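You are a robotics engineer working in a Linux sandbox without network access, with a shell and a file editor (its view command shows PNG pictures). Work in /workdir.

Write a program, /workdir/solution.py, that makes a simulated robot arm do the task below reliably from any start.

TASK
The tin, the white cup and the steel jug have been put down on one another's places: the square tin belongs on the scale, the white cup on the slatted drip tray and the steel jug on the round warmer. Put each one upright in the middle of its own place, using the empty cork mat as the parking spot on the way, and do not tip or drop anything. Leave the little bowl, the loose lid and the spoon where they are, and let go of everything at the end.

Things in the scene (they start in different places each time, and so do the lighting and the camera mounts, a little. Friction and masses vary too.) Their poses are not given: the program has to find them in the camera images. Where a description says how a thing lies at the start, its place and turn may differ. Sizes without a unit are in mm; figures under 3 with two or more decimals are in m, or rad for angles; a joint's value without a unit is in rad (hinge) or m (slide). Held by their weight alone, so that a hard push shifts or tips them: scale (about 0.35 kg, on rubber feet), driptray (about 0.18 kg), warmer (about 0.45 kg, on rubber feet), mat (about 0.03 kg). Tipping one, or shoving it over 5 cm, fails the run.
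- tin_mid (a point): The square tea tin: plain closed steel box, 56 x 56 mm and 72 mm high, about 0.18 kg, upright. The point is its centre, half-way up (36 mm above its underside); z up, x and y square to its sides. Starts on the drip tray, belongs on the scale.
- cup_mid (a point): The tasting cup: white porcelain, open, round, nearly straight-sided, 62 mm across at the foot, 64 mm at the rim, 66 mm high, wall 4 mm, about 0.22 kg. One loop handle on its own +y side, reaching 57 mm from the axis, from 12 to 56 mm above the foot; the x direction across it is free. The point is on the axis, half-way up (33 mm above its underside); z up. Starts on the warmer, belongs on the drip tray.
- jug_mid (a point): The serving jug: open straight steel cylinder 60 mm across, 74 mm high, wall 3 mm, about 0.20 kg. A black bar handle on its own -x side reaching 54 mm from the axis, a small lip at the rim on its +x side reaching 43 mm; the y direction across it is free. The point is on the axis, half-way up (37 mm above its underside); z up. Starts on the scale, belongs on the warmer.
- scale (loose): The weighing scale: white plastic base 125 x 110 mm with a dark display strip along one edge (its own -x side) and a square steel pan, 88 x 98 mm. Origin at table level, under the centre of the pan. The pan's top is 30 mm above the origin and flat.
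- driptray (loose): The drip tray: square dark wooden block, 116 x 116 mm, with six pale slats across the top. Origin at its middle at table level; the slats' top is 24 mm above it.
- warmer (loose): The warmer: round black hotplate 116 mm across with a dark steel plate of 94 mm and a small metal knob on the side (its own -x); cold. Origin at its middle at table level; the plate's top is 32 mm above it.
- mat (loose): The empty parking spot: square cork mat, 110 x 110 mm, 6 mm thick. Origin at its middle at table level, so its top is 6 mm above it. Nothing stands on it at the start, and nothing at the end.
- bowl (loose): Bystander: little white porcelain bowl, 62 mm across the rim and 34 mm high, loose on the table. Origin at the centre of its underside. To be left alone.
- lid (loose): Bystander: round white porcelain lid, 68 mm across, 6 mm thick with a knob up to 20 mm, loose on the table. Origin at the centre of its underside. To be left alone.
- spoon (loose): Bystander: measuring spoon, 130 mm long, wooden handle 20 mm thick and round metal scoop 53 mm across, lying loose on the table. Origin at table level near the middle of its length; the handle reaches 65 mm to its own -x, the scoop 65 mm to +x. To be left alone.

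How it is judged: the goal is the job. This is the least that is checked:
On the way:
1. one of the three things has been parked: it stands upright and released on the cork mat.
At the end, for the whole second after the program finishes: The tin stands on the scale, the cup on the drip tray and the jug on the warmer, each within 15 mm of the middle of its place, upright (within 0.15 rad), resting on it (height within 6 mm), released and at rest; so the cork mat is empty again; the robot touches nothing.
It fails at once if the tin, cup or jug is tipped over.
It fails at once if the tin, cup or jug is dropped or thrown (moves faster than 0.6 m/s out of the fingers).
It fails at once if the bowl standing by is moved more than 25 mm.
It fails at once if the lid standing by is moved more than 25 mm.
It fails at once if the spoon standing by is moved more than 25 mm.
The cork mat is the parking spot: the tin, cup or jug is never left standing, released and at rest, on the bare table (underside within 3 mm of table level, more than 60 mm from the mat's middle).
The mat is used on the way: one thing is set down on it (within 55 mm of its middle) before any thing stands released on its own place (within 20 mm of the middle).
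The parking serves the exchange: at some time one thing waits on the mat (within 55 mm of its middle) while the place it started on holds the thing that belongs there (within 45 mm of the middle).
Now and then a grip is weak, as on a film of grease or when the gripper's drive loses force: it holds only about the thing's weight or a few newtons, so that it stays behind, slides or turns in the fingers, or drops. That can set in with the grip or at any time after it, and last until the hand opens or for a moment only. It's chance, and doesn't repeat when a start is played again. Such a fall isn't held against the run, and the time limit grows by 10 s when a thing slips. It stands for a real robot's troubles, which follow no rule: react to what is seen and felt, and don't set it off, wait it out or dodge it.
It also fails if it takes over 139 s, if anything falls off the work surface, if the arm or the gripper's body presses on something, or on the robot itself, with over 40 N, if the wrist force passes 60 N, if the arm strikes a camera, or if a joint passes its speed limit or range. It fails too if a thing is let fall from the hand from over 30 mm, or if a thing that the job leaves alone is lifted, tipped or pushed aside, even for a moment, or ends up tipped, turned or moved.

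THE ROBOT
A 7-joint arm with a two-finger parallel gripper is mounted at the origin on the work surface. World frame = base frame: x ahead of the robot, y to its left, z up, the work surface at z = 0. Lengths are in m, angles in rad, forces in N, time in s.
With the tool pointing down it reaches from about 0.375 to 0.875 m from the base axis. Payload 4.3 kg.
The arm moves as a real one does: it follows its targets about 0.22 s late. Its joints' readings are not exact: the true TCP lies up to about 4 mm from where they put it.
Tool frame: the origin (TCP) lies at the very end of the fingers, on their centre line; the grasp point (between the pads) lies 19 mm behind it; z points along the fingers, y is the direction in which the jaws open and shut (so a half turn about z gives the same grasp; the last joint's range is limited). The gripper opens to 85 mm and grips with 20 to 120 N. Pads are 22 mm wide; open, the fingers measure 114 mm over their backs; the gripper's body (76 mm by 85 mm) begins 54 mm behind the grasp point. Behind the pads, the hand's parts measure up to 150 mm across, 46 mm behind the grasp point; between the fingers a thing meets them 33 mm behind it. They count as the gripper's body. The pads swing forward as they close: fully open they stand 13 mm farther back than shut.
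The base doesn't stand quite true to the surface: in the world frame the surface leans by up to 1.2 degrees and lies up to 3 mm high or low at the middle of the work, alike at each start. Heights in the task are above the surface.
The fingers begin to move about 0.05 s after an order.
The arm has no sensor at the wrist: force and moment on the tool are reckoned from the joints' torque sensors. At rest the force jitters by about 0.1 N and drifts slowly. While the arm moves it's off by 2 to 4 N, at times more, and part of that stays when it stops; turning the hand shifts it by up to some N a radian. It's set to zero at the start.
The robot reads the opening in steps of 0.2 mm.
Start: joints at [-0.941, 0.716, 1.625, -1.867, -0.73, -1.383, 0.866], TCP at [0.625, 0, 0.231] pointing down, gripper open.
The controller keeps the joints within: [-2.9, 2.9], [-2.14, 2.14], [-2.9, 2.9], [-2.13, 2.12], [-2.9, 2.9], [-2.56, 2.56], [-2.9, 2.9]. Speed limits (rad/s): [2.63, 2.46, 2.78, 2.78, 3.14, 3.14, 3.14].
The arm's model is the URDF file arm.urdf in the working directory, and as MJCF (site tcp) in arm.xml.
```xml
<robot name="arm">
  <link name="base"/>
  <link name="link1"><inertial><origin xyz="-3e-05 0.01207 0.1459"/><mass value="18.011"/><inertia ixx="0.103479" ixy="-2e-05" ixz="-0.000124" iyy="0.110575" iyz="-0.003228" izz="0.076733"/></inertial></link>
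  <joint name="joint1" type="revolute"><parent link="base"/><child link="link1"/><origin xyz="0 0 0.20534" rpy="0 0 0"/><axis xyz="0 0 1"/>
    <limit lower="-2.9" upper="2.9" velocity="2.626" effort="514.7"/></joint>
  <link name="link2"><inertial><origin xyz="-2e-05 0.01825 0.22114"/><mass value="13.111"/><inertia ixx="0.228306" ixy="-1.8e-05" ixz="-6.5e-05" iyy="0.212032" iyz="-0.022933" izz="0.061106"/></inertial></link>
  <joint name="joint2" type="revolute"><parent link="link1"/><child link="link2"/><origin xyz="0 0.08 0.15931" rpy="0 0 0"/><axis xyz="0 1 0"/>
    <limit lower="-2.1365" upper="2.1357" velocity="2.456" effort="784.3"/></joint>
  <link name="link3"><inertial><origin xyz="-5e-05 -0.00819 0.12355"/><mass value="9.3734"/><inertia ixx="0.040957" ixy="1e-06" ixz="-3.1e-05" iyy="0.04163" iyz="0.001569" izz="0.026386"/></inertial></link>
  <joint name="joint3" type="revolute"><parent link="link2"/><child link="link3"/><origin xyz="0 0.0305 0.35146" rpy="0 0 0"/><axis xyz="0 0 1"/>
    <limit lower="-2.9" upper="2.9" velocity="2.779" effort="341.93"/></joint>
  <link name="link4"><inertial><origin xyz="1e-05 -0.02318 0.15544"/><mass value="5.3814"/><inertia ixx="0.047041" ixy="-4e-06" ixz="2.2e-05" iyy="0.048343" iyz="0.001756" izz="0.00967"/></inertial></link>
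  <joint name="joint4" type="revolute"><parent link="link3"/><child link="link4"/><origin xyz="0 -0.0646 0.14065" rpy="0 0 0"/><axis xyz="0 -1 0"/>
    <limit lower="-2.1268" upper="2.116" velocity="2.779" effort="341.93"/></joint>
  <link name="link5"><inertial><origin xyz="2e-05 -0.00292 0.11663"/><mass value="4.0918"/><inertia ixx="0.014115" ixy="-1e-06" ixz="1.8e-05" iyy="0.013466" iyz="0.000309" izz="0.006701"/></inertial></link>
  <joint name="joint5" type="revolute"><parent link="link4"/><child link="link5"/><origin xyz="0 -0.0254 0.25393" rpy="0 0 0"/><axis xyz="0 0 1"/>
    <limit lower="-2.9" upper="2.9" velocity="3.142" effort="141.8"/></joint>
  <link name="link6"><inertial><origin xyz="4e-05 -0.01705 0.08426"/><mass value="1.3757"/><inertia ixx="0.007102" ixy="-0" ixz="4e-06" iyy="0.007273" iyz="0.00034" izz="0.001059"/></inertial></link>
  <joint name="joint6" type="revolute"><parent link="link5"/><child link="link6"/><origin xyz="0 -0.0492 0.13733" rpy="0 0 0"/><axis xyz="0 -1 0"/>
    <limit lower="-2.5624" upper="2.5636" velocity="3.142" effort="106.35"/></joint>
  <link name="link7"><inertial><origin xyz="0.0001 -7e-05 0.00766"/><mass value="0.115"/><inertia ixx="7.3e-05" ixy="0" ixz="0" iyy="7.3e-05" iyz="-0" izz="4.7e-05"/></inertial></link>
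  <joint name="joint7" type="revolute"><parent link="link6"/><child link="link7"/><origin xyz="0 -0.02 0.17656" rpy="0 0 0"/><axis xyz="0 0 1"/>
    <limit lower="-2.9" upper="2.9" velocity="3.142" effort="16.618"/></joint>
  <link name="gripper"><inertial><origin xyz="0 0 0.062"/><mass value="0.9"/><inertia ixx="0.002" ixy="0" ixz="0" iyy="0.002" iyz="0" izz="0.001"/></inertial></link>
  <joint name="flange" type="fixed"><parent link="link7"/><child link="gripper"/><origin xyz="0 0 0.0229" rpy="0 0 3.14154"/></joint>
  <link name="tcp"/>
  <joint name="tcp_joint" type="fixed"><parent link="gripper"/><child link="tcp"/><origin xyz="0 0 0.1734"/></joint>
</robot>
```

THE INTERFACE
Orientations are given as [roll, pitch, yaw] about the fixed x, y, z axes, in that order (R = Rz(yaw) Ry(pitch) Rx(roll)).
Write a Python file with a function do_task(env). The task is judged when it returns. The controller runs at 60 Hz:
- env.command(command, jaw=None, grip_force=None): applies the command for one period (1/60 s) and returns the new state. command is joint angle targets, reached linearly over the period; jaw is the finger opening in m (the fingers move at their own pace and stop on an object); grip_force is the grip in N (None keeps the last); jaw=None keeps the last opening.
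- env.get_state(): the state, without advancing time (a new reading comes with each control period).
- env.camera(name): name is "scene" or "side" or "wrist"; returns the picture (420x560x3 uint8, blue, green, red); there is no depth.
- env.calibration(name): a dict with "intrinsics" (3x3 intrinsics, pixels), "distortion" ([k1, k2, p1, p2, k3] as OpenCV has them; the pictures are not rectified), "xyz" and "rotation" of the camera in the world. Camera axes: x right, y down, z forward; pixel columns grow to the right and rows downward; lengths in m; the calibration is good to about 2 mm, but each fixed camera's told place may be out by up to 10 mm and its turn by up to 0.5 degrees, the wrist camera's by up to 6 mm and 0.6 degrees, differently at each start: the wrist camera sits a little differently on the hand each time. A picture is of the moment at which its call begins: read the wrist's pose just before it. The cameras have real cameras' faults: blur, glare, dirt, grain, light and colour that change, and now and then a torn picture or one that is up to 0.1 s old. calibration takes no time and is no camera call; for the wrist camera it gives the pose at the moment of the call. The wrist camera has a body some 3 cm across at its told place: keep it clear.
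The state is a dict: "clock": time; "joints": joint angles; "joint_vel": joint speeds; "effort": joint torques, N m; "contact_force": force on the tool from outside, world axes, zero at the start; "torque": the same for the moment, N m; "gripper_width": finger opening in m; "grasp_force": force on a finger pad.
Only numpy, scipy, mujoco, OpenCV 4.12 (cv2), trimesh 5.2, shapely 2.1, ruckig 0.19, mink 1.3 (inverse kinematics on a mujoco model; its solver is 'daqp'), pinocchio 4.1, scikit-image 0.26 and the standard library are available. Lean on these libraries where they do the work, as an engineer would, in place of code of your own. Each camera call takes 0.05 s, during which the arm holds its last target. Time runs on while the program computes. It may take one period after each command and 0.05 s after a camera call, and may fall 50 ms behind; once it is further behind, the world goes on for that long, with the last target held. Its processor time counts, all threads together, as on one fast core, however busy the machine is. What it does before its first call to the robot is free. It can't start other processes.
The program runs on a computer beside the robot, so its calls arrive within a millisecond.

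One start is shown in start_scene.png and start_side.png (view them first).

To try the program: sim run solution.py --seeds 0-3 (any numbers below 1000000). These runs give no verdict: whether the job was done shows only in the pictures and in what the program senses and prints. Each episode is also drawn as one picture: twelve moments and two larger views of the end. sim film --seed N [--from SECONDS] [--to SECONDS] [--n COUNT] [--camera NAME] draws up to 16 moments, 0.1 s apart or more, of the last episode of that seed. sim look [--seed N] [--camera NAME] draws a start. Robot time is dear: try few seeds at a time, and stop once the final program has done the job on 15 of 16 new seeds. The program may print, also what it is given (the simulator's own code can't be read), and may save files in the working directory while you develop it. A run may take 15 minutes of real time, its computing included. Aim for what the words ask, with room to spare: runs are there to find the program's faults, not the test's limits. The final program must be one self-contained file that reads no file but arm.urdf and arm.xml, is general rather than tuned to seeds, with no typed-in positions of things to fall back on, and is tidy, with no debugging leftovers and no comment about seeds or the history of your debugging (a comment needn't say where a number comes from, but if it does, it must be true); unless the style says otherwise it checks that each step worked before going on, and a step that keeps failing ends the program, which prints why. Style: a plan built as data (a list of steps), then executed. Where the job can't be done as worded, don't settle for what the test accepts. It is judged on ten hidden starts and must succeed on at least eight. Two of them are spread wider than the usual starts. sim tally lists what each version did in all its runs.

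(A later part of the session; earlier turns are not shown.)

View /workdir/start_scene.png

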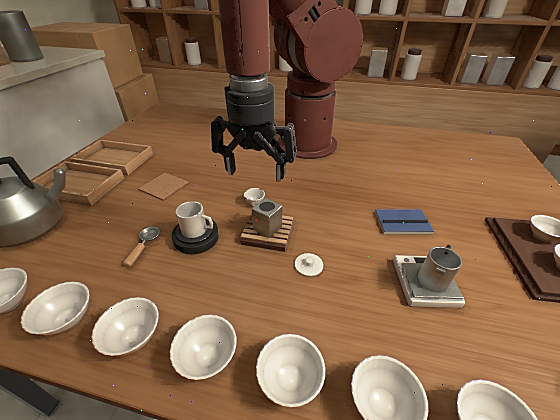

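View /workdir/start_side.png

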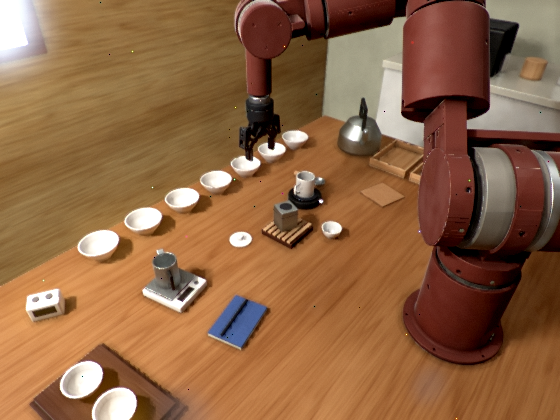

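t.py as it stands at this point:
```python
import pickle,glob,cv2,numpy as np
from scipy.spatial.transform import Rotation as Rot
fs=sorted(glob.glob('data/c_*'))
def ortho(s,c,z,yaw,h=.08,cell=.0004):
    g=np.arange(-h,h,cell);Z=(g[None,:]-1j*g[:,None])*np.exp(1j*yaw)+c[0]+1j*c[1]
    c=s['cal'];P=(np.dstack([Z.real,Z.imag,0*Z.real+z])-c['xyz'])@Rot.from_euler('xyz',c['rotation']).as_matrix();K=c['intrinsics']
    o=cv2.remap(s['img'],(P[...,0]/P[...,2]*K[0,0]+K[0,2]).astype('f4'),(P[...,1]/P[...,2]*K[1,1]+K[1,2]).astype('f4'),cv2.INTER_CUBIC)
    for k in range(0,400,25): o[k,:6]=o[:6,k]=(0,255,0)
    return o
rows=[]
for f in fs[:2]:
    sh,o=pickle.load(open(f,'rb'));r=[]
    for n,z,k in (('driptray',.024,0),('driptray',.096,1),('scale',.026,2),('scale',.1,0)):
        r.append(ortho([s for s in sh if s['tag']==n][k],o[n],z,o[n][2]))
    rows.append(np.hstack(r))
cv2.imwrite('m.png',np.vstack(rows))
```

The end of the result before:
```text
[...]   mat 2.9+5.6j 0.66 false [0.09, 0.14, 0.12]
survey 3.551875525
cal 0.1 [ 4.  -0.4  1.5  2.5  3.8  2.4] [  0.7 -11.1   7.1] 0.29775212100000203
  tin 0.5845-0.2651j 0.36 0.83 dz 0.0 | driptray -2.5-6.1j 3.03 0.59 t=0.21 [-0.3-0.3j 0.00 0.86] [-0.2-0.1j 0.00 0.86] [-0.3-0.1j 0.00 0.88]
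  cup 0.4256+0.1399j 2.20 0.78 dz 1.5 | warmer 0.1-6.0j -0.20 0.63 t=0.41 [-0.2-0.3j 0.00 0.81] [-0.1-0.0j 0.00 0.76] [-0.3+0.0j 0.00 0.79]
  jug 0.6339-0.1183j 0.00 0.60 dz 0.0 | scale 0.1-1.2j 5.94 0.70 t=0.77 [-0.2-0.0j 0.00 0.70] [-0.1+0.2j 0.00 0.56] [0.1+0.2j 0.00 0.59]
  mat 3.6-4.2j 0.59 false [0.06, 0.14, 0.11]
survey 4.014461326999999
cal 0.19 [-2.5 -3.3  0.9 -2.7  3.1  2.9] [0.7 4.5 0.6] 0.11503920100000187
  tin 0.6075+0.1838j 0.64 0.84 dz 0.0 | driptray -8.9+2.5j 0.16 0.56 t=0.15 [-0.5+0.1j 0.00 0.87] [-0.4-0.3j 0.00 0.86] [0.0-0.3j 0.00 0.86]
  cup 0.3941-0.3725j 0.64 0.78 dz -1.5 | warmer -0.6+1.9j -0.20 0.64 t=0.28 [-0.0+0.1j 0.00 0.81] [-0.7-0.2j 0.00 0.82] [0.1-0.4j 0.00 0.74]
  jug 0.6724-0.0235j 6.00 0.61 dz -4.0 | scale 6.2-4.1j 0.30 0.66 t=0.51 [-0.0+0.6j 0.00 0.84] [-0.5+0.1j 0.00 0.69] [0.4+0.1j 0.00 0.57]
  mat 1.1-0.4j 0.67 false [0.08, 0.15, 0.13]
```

```bash
cd /workdir; mkdir -p runs; cat > wrap.txt <<'E'

import pickle as _pk, time as _tm
_inner=do_task
class _Rec:
    def __init__(s,env): s.e=env;s.log=[];s.shots=[];s.cal=None
    def get_state(s): return s.e.get_state()
    def command(s,q,**k):
        st=s.e.command(q,**k);s.log.append((np.array(q),st));return st
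    def calibration(s,n): s.cal=s.e.calibration(n);return s.cal
    def camera(s,n):
        im=s.e.camera(n);s.shots.append(dict(img=im,cal=s.cal,st=s.log[-1][1]));return im
def do_task(env):
    r=_Rec(env);tag=f'{_tm.time():.3f}'[5:];print('REC',tag)
    try:_inner(r)
    finally:_pk.dump((r.shots,r.log),open(f'runs/{tag}.pkl','wb'))
E
cat > go.sh <<'E'
cat solution.py wrap.txt > dev.py; sim run dev.py --seeds $1 | tee -a all.log
E
sh go.sh 20-22
```

```text
seed 20: stopped at 37.69 s: the force at the wrist passed 60 N (37.69 s, 2.3 s of it while the program computed)
  peaks (forces smoothed over 0.04 s; joint_speed as a share of its limit): {'wrist_N': 63.33, 'joint_speed': 0.64}
  printed:
    REC 21107.323
      10.4 s  warmer at 0.451+0.119j, score 0.51
      10.4 s  scale at 0.595+0.257j, score 0.52
      10.4 s  driptray at 0.549-0.228j, score 0.33
      10.4 s  mat at 0.385-0.309j, score 0.23
      17.6 s  calibrated to 0.06 px
      20.9 s  tin 0.5502-0.2357j 0.52 0.85 driptray dz 0.0 0.5493-0.2276j 0.58
      25.4 s  in hand 42 -0.8-4.0j 0.55 w 0.0000
      26.9 s  move tin mat, attempt 1: the tin stayed behind
      29.6 s  tin 0.5482-0.2368j 0.48 0.85 driptray dz 0.0 0.5493-0.2276j 0.61
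      34.0 s  in hand -0 -0.2-0.6j 0.71 w 0.0559
      35.7 s  in hand 2 -0.2+0.7j 0.72 w 0.0559
      37.6 s  touched True at 2.4
seed 21: stopped at 33.05 s: the force at the wrist passed 60 N (33.05 s, 2.27 s of it while the program computed)
  peaks (forces smoothed over 0.04 s; joint_speed as a share of its limit): {'wrist_N': 60.96, 'joint_speed': 0.64}
  printed:
    REC 21107.478
      10.4 s  warmer at 0.676+0.012j, score 0.55
      10.4 s  scale at 0.434+0.089j, score 0.51
      10.4 s  driptray at 0.557+0.260j, score 0.30
      10.4 s  mat at 0.408-0.229j, score 0.19
      18.7 s  calibrated to 0.07 px
      22.0 s  tin 0.5599+0.2554j 1.44 0.84 driptray dz 0.0 0.5527+0.2607j 0.54
      26.9 s  in hand 2 -0.8+0.6j 0.80 w 0.0557
      30.1 s  in hand 2 -0.8+0.6j 0.80 w 0.0557
      33.0 s  touched True at 2.0
seed 22: stopped at 92.84 s: the force at the wrist passed 60 N (92.84 s, 3.62 s of it while the program computed)
  peaks (forces smoothed over 0.04 s; joint_speed as a share of its limit): {'wrist_N': 60.69, 'joint_speed': 0.66}
  printed:
    REC 21107.111
      10.4 s  warmer at 0.477+0.140j, score 0.50
      10.4 s  scale at 0.546-0.077j, score 0.51
      10.4 s  driptray at 0.516-0.262j, score 0.33
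      10.4 s  mat at 0.622+0.289j, score 0.23
      17.8 s  calibrated to 0.16 px
      21.0 s  tin 0.5152-0.2593j 1.48 0.84 driptray dz 0.0 0.5180-0.2646j 0.54
      24.9 s  in hand 42 3.3-3.3j 0.48 w 0.0000
      26.4 s  move tin mat, attempt 1: the tin stayed behind
      29.4 s  tin 0.5147-0.2624j 1.48 0.84 driptray dz 0.0 0.5180-0.2645j 0.56
      33.6 s  in hand 4 -3.2+0.9j 0.70 w 0.0557
      38.3 s  in hand 4 -3.0+0.8j 0.70 w 0.0557
      40.4 s  touched True at 2.2
      44.8 s  tin 0.6210+0.2896j 1.48 0.85 mat dz 1.5 0.6217+0.2897j 0.54
      44.8 s  the tin stands on the mat, 0.6 mm from its middle
      48.2 s  cup 0.4703+0.1428j 1.12 0.81 warmer dz 1.5 0.4753+0.1404j 0.59
      52.7 s  in hand 10 -4.0-4.0j 0.39 w 0.0617
      57.1 s  in hand 12 -4.0-4.0j 0.34 w 0.0617
      59.8 s  touched True at -1.4
      64.4 s  cup 0.5181-0.2644j 1.12 0.71 driptray dz -1.5 0.5177-0.2645j 0.54
      64.4 s  the cup stands on the driptray, 0.4 mm from its middle
      67.9 s  jug 0.5541-0.0758j 0.20 0.52 scale dz 0.0 0.5482-0.0774j 0.69
      72.0 s  in hand 8 -4.0+1.3j 0.27 w 0.0603
      73.9 s  in hand 4 -2.7+1.7j 0.29 w 0.0603
      75.7 s  touched True at 1.3
      80.2 s  jug 0.4750+0.1397j 0.28 0.67 warmer dz 1.5 0.4756+0.1406j 0.64
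      80.2 s  the jug stands on the warmer, 1.1 mm from its middle
      83.9 s  tin 0.6210+0.2895j 1.48 0.85 mat dz 1.5 0.6217+0.2897j 0.55
      87.8 s  in hand 2 -1.3+0.3j 0.70 w 0.0557
      90.9 s  in hand 4 -2.9+0.8j 0.71 w 0.0557
      92.8 s  touched True at 1.1
seed 20 drawn, picture: /workdir/pics/film_18_20.png
seed 21 drawn, picture: /workdir/pics/film_18_21.png
seed 22 drawn, picture: /workdir/pics/film_18_22.png
3 run
```

```bash
cd /workdir; cat > tr.py <<'E'
import pickle,sys,numpy as np,mujoco
m=mujoco.MjModel.from_xml_path('arm.xml');d=mujoco.MjData(m)
def fk(q): d.qpos[:]=q;mujoco.mj_kinematics(m,d);return d.site_xpos[0].copy()
np.set_printoptions(precision=1,suppress=True,linewidth=200)
sh,log=pickle.load(open(f'runs/{sys.argv[1]}.pkl','rb'));a,b,k=float(sys.argv[2]),float(sys.argv[3]),int(sys.argv[4])
for q,s in [l for l in log if a<=l[1]['clock']<=b][::k]:
    print(f"{s['clock']:.2f} cmd {fk(q)[2]*1e3:.2f} z {fk(s['joints'])[2]*1e3:.2f} dxy",(fk(s['joints'])-fk(q))[:2]*1e3,'F',s['contact_force'],f"w {s['gripper_width']*1e3:.1f} g {s['grasp_force']:.1f}")
E
ls runs; python tr.py 21107.111 38.2 40 6;python tr.py 21107.111 40 41.2 2; echo; python tr.py 21107.111 22.6 25.2 5
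cat > t.py <<'E'
import pickle,cv2,numpy as np
sh,log=pickle.load(open('runs/21107.111.pkl','rb'))
im=[cv2.resize(s['img'][170:380,130:370],None,fx=2,fy=2) for s in sh if s['st']['gripper_width']<.08][:8]
cv2.imwrite('m.png',np.vstack([np.hstack(im[:4]),np.hstack(im[4:])]))
E
python t.py
```

View /workdir/m.png

```text
21107.111.pkl
21107.323.pkl
21107.478.pkl
38.21 cmd 105.21 z 105.15 dxy [ 1.9 -1.8] F [ 0.2 -1.5 -2. ] w 55.7 g 42.7
38.31 cmd 105.21 z 105.20 dxy [ 1.7 -1.7] F [ 0.5 -1.8 -1.7] w 55.7 g 42.7
38.46 cmd 104.87 z 104.99 dxy [ 1.  -1.5] F [ 0.7 -1.7 -2. ] w 55.7 g 42.7
38.56 cmd 100.31 z 105.02 dxy [ 0.6 -1.1] F [-0.  -1.4 -1.9] w 55.7 g 42.7
38.66 cmd 92.43 z 104.86 dxy [ 0.8 -0.7] F [-0.2 -1.3 -2.4] w 55.7 g 42.7
38.76 cmd 84.43 z 103.15 dxy [ 1.8 -0.8] F [-1.7 -1.1 -0.7] w 55.7 g 42.7
38.86 cmd 76.43 z 96.45 dxy [1.7 0.1] F [-0.5  0.  -0.7] w 55.7 g 42.7
38.96 cmd 68.43 z 86.57 dxy [ 0.6 -0.1] F [ 0.3 -0.3  0. ] w 55.7 g 42.7
39.06 cmd 60.43 z 76.71 dxy [-0.1 -0.8] F [-0.8  0.2 -1.4] w 55.7 g 42.7
39.16 cmd 52.62 z 68.24 dxy [-0.3 -0.9] F [-0.4 -0.6 -0.9] w 55.7 g 42.7
39.26 cmd 48.46 z 60.86 dxy [-0.  -0.4] F [ 0.1 -0.8 -1. ] w 55.7 g 42.7
39.36 cmd 48.17 z 54.22 dxy [-0.  -0.3] F [ 0.5  0.3 -1.3] w 55.7 g 42.7
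39.46 cmd 47.11 z 50.00 dxy [-0.3 -0.4] F [-0.2 -0.1 -1.4] w 55.7 g 42.7
39.56 cmd 45.91 z 48.46 dxy [-0.2 -0.4] F [-1.4  0.9  0. ] w 55.7 g 42.7
39.66 cmd 44.71 z 48.09 dxy [0.3 0.1] F [-1.4  0.8 -0.8] w 55.7 g 42.7
39.76 cmd 43.51 z 47.27 dxy [0.5 0.4] F [-1.4  0.5 -1.3] w 55.7 g 42.7
39.86 cmd 42.31 z 45.85 dxy [0.5 0.5] F [-1.1 -0.9 -1.1] w 55.7 g 42.7
39.96 cmd 41.11 z 43.92 dxy [0.  0.2] F [-0.2 -0.2 -0.7] w 55.7 g 42.7
40.01 cmd 40.51 z 42.95 dxy [-0.2  0.1] F [-0.3 -0.8 -0.2] w 55.7 g 42.7
40.04 cmd 40.11 z 42.42 dxy [-0.4  0.2] F [-0.2 -0.5  0.1] w 55.7 g 42.7
40.08 cmd 39.71 z 41.97 dxy [-0.4  0.1] F [-0.1 -0.3  0.3] w 55.7 g 42.7
40.11 cmd 39.31 z 41.54 dxy [-0.4  0.2] F [-0.1  0.1 -0.1] w 55.7 g 42.7
40.14 cmd 38.91 z 41.10 dxy [-0.4  0.2] F [ 0.2 -0.3 -0.5] w 55.7 g 42.7
40.17 cmd 38.51 z 40.77 dxy [-0.4  0.2] F [-0.  -0.1 -0.7] w 55.7 g 42.7
40.21 cmd 38.11 z 40.38 dxy [-0.3  0.2] F [-0.   0.2 -1. ] w 55.7 g 42.7
40.24 cmd 37.71 z 40.08 dxy [-0.3  0.3] F [-0.5  0.2 -1. ] w 55.7 g 42.7
40.27 cmd 37.31 z 39.72 dxy [-0.3  0.3] F [-0.4  0.2 -1.2] w 55.7 g 42.7
40.31 cmd 36.91 z 39.31 dxy [-0.2  0.3] F [-0.1  0.8 -0.8] w 55.7 g 42.7
40.34 cmd 36.51 z 38.97 dxy [-0.2  0.4] F [-0.2  0.1 -0.5] w 55.7 g 42.7
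40.38 cmd 36.11 z 38.57 dxy [-0.2  0.4] F [-0.6 -0.2  2.5] w 55.7 g 42.8
40.41 cmd 38.46 z 38.44 dxy [-0.2  0.4] F [-5.4 -1.4 36.1] w 55.7 g 46.2
40.44 cmd 38.46 z 38.31 dxy [-0.2  0.4] F [-5.8  0.3 53.9] w 55.7 g 48.0
40.48 cmd 38.46 z 38.33 dxy [-0.2  0.3] F [-6.   0.5 54.3] w 55.7 g 48.4
40.51 cmd 38.46 z 38.34 dxy [-0.2  0.3] F [-5.9  0.4 54.7] w 55.7 g 48.3
40.54 cmd 38.46 z 38.30 dxy [-0.2  0.3] F [-5.9  0.5 54.7] w 55.7 g 48.3
40.58 cmd 38.46 z 38.37 dxy [-0.2  0.3] F [-6.   0.5 54.9] w 55.7 g 48.3
40.61 cmd 38.46 z 38.36 dxy [-0.2  0.3] F [-5.9  0.3 54.6] w 55.7 g 48.3
40.64 cmd 38.46 z 37.92 dxy [-0.4  0.3] F [-0.8 -0.6 -0.1] w 59.0 g 0.0
40.67 cmd 38.46 z 38.10 dxy [-0.3  0.3] F [ 0.2 -0.3  1.8] w 63.9 g 0.0
40.71 cmd 38.46 z 38.06 dxy [-0.3  0.3] F [ 0.3 -0.4  1.1] w 68.5 g 0.0
40.74 cmd 38.46 z 38.01 dxy [-0.4  0.4] F [ 0.2 -0.2  0.6] w 73.1 g 0.0
40.77 cmd 38.46 z 38.04 dxy [-0.3  0.3] F [ 0.3 -0.3  0.8] w 77.7 g 0.0
40.81 cmd 38.46 z 38.00 dxy [-0.3  0.3] F [ 0.3 -0.4  0.4] w 82.0 g 0.0
40.84 cmd 38.46 z 38.04 dxy [-0.3  0.3] F [ 0.5 -0.3  0.9] w 84.7 g 0.0
40.88 cmd 38.46 z 38.01 dxy [-0.4  0.4] F [ 0.5 -0.2  0.7] w 84.9 g 0.0
40.91 cmd 38.46 z 38.02 dxy [-0.3  0.3] F [ 0.3 -0.1  0.7] w 84.9 g 0.0
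40.94 cmd 38.46 z 38.01 dxy [-0.4  0.3] F [ 0.4 -0.3  0.8] w 84.9 g 0.0
40.98 cmd 38.46 z 38.01 dxy [-0.4  0.3] F [ 0.3 -0.1  0.7] w 84.9 g 0.0
41.01 cmd 38.46 z 38.04 dxy [-0.3  0.3] F [ 0.2 -0.1  0.6] w 84.9 g 0.0
41.04 cmd 38.46 z 38.04 dxy [-0.3  0.3] F [ 0.3 -0.   0.7] w 84.9 g 0.0
41.08 cmd 38.60 z 38.05 dxy [-0.3  0.3] F [ 0.2 -0.2  0.6] w 84.9 g 0.0
41.11 cmd 39.13 z 38.00 dxy [-0.4  0.3] F [ 0.2 -0.2  0.8] w 84.9 g 0.0
41.14 cmd 40.31 z 38.03 dxy [-0.3  0.3] F [ 0.1 -0.2  0.7] w 84.9 g 0.0
41.17 cmd 42.39 z 38.02 dxy [-0.3  0.3] F [ 0.3 -0.2  0.6] w 84.9 g 0.0

22.61 cmd 85.09 z 106.65 dxy [1.5 0.7] F [-0.2 -1.1  1.8] w 85.4 g 0.0
22.69 cmd 76.76 z 97.43 dxy [0.7 1.3] F [-0.1 -0.3  1.4] w 85.4 g 0.0
22.77 cmd 68.42 z 88.28 dxy [0.1 1.7] F [-0.3 -0.4  1.7] w 85.4 g 0.0
22.86 cmd 60.21 z 79.80 dxy [0.2 1.9] F [-0.9 -0.6  1.5] w 85.4 g 0.0
22.94 cmd 54.32 z 71.90 dxy [0.3 1.4] F [-0.7 -0.9  1.4] w 85.4 g 0.0
23.02 cmd 52.82 z 64.44 dxy [0.2 0.7] F [0.2 0.4 1.1] w 85.4 g 0.0
23.11 cmd 52.81 z 58.14 dxy [-0.3  0.3] F [-0.8  0.1  0.5] w 85.4 g 0.0
23.19 cmd 52.81 z 54.48 dxy [-0.8  0. ] F [-1.4  0.   0.9] w 85.4 g 0.0
23.27 cmd 52.81 z 53.33 dxy [-0.7 -0.2] F [-1.6 -0.   1.4] w 85.4 g 0.0
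23.36 cmd 52.81 z 53.29 dxy [-0.3 -0.2] F [-1.3  0.2  1.8] w 85.4 g 0.0
23.44 cmd 52.81 z 53.23 dxy [-0.1 -0.2] F [-1.5  0.5  1.4] w 82.0 g 0.0
23.52 cmd 52.81 z 53.20 dxy [ 0.1 -0.2] F [-1.8  0.4  1.6] w 70.9 g 0.0
23.61 cmd 52.81 z 53.25 dxy [ 0.1 -0.2] F [-2.   0.6  1.4] w 59.0 g 0.0
23.69 cmd 52.81 z 53.34 dxy [ 0.2 -0.2] F [-3.2  1.8 31.4] w 55.7 g 40.2
23.77 cmd 52.81 z 53.28 dxy [ 0.1 -0.2] F [-2.8  1.9 30.8] w 55.7 g 40.3
23.86 cmd 52.83 z 53.24 dxy [ 0.1 -0.2] F [-1.4 -0.5  2.1] w 55.7 g 44.5
23.94 cmd 53.92 z 53.22 dxy [ 0.1 -0.2] F [-1.6  0.2  0. ] w 55.9 g 12.5
24.02 cmd 58.27 z 53.22 dxy [ 0.2 -0.2] F [-1.6  0.1  0.4] w 55.9 g 9.9
24.11 cmd 66.67 z 53.25 dxy [ 0.1 -0.1] F [-2.   0.1  0.2] w 55.9 g 9.8
24.19 cmd 77.63 z 55.00 dxy [ 0.5 -0.7] F [-2.2  0.  -1.4] w 55.9 g 9.2
24.27 cmd 88.73 z 61.00 dxy [-0.9 -1.3] F [ 0.7  1.2 -3.1] w 55.9 g 7.4
24.36 cmd 97.55 z 70.91 dxy [-2.9 -1.3] F [-0.6  0.3 -1.4] w 55.9 g 5.3
24.44 cmd 102.39 z 82.28 dxy [-3.6 -1.4] F [-0.8  0.8 -1.3] w 55.7 g 9.3
24.52 cmd 103.75 z 92.63 dxy [-3.1 -1.5] F [ 0.   1.5 -0.5] w 52.5 g 0.0
24.61 cmd 103.81 z 99.99 dxy [-1.2 -1.4] F [-1.   0.4 -0.4] w 39.7 g 0.0
24.69 cmd 103.81 z 103.28 dxy [ 0.4 -1.1] F [-1.  -0.1  0.1] w 26.6 g 0.0
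24.77 cmd 103.81 z 103.80 dxy [ 0.6 -0.6] F [-1.3 -0.1 -0.1] w 13.1 g 0.0
24.86 cmd 103.81 z 103.90 dxy [ 0.3 -0.2] F [-1.4 -0.1 -0.4] w 0.7 g 0.0
24.99 cmd 103.81 z 103.91 dxy [-0.2 -0.1] F [-1.5 -0.1 -0.2] w 0.0 g 0.0
25.07 cmd 103.81 z 103.93 dxy [-0.2 -0.1] F [-1.5 -0.3 -0.1] w 5.8 g 0.0
25.16 cmd 103.81 z 103.93 dxy [-0.2 -0.1] F [-1.8 -0.1 -0.1] w 18.4 g 0.0
```

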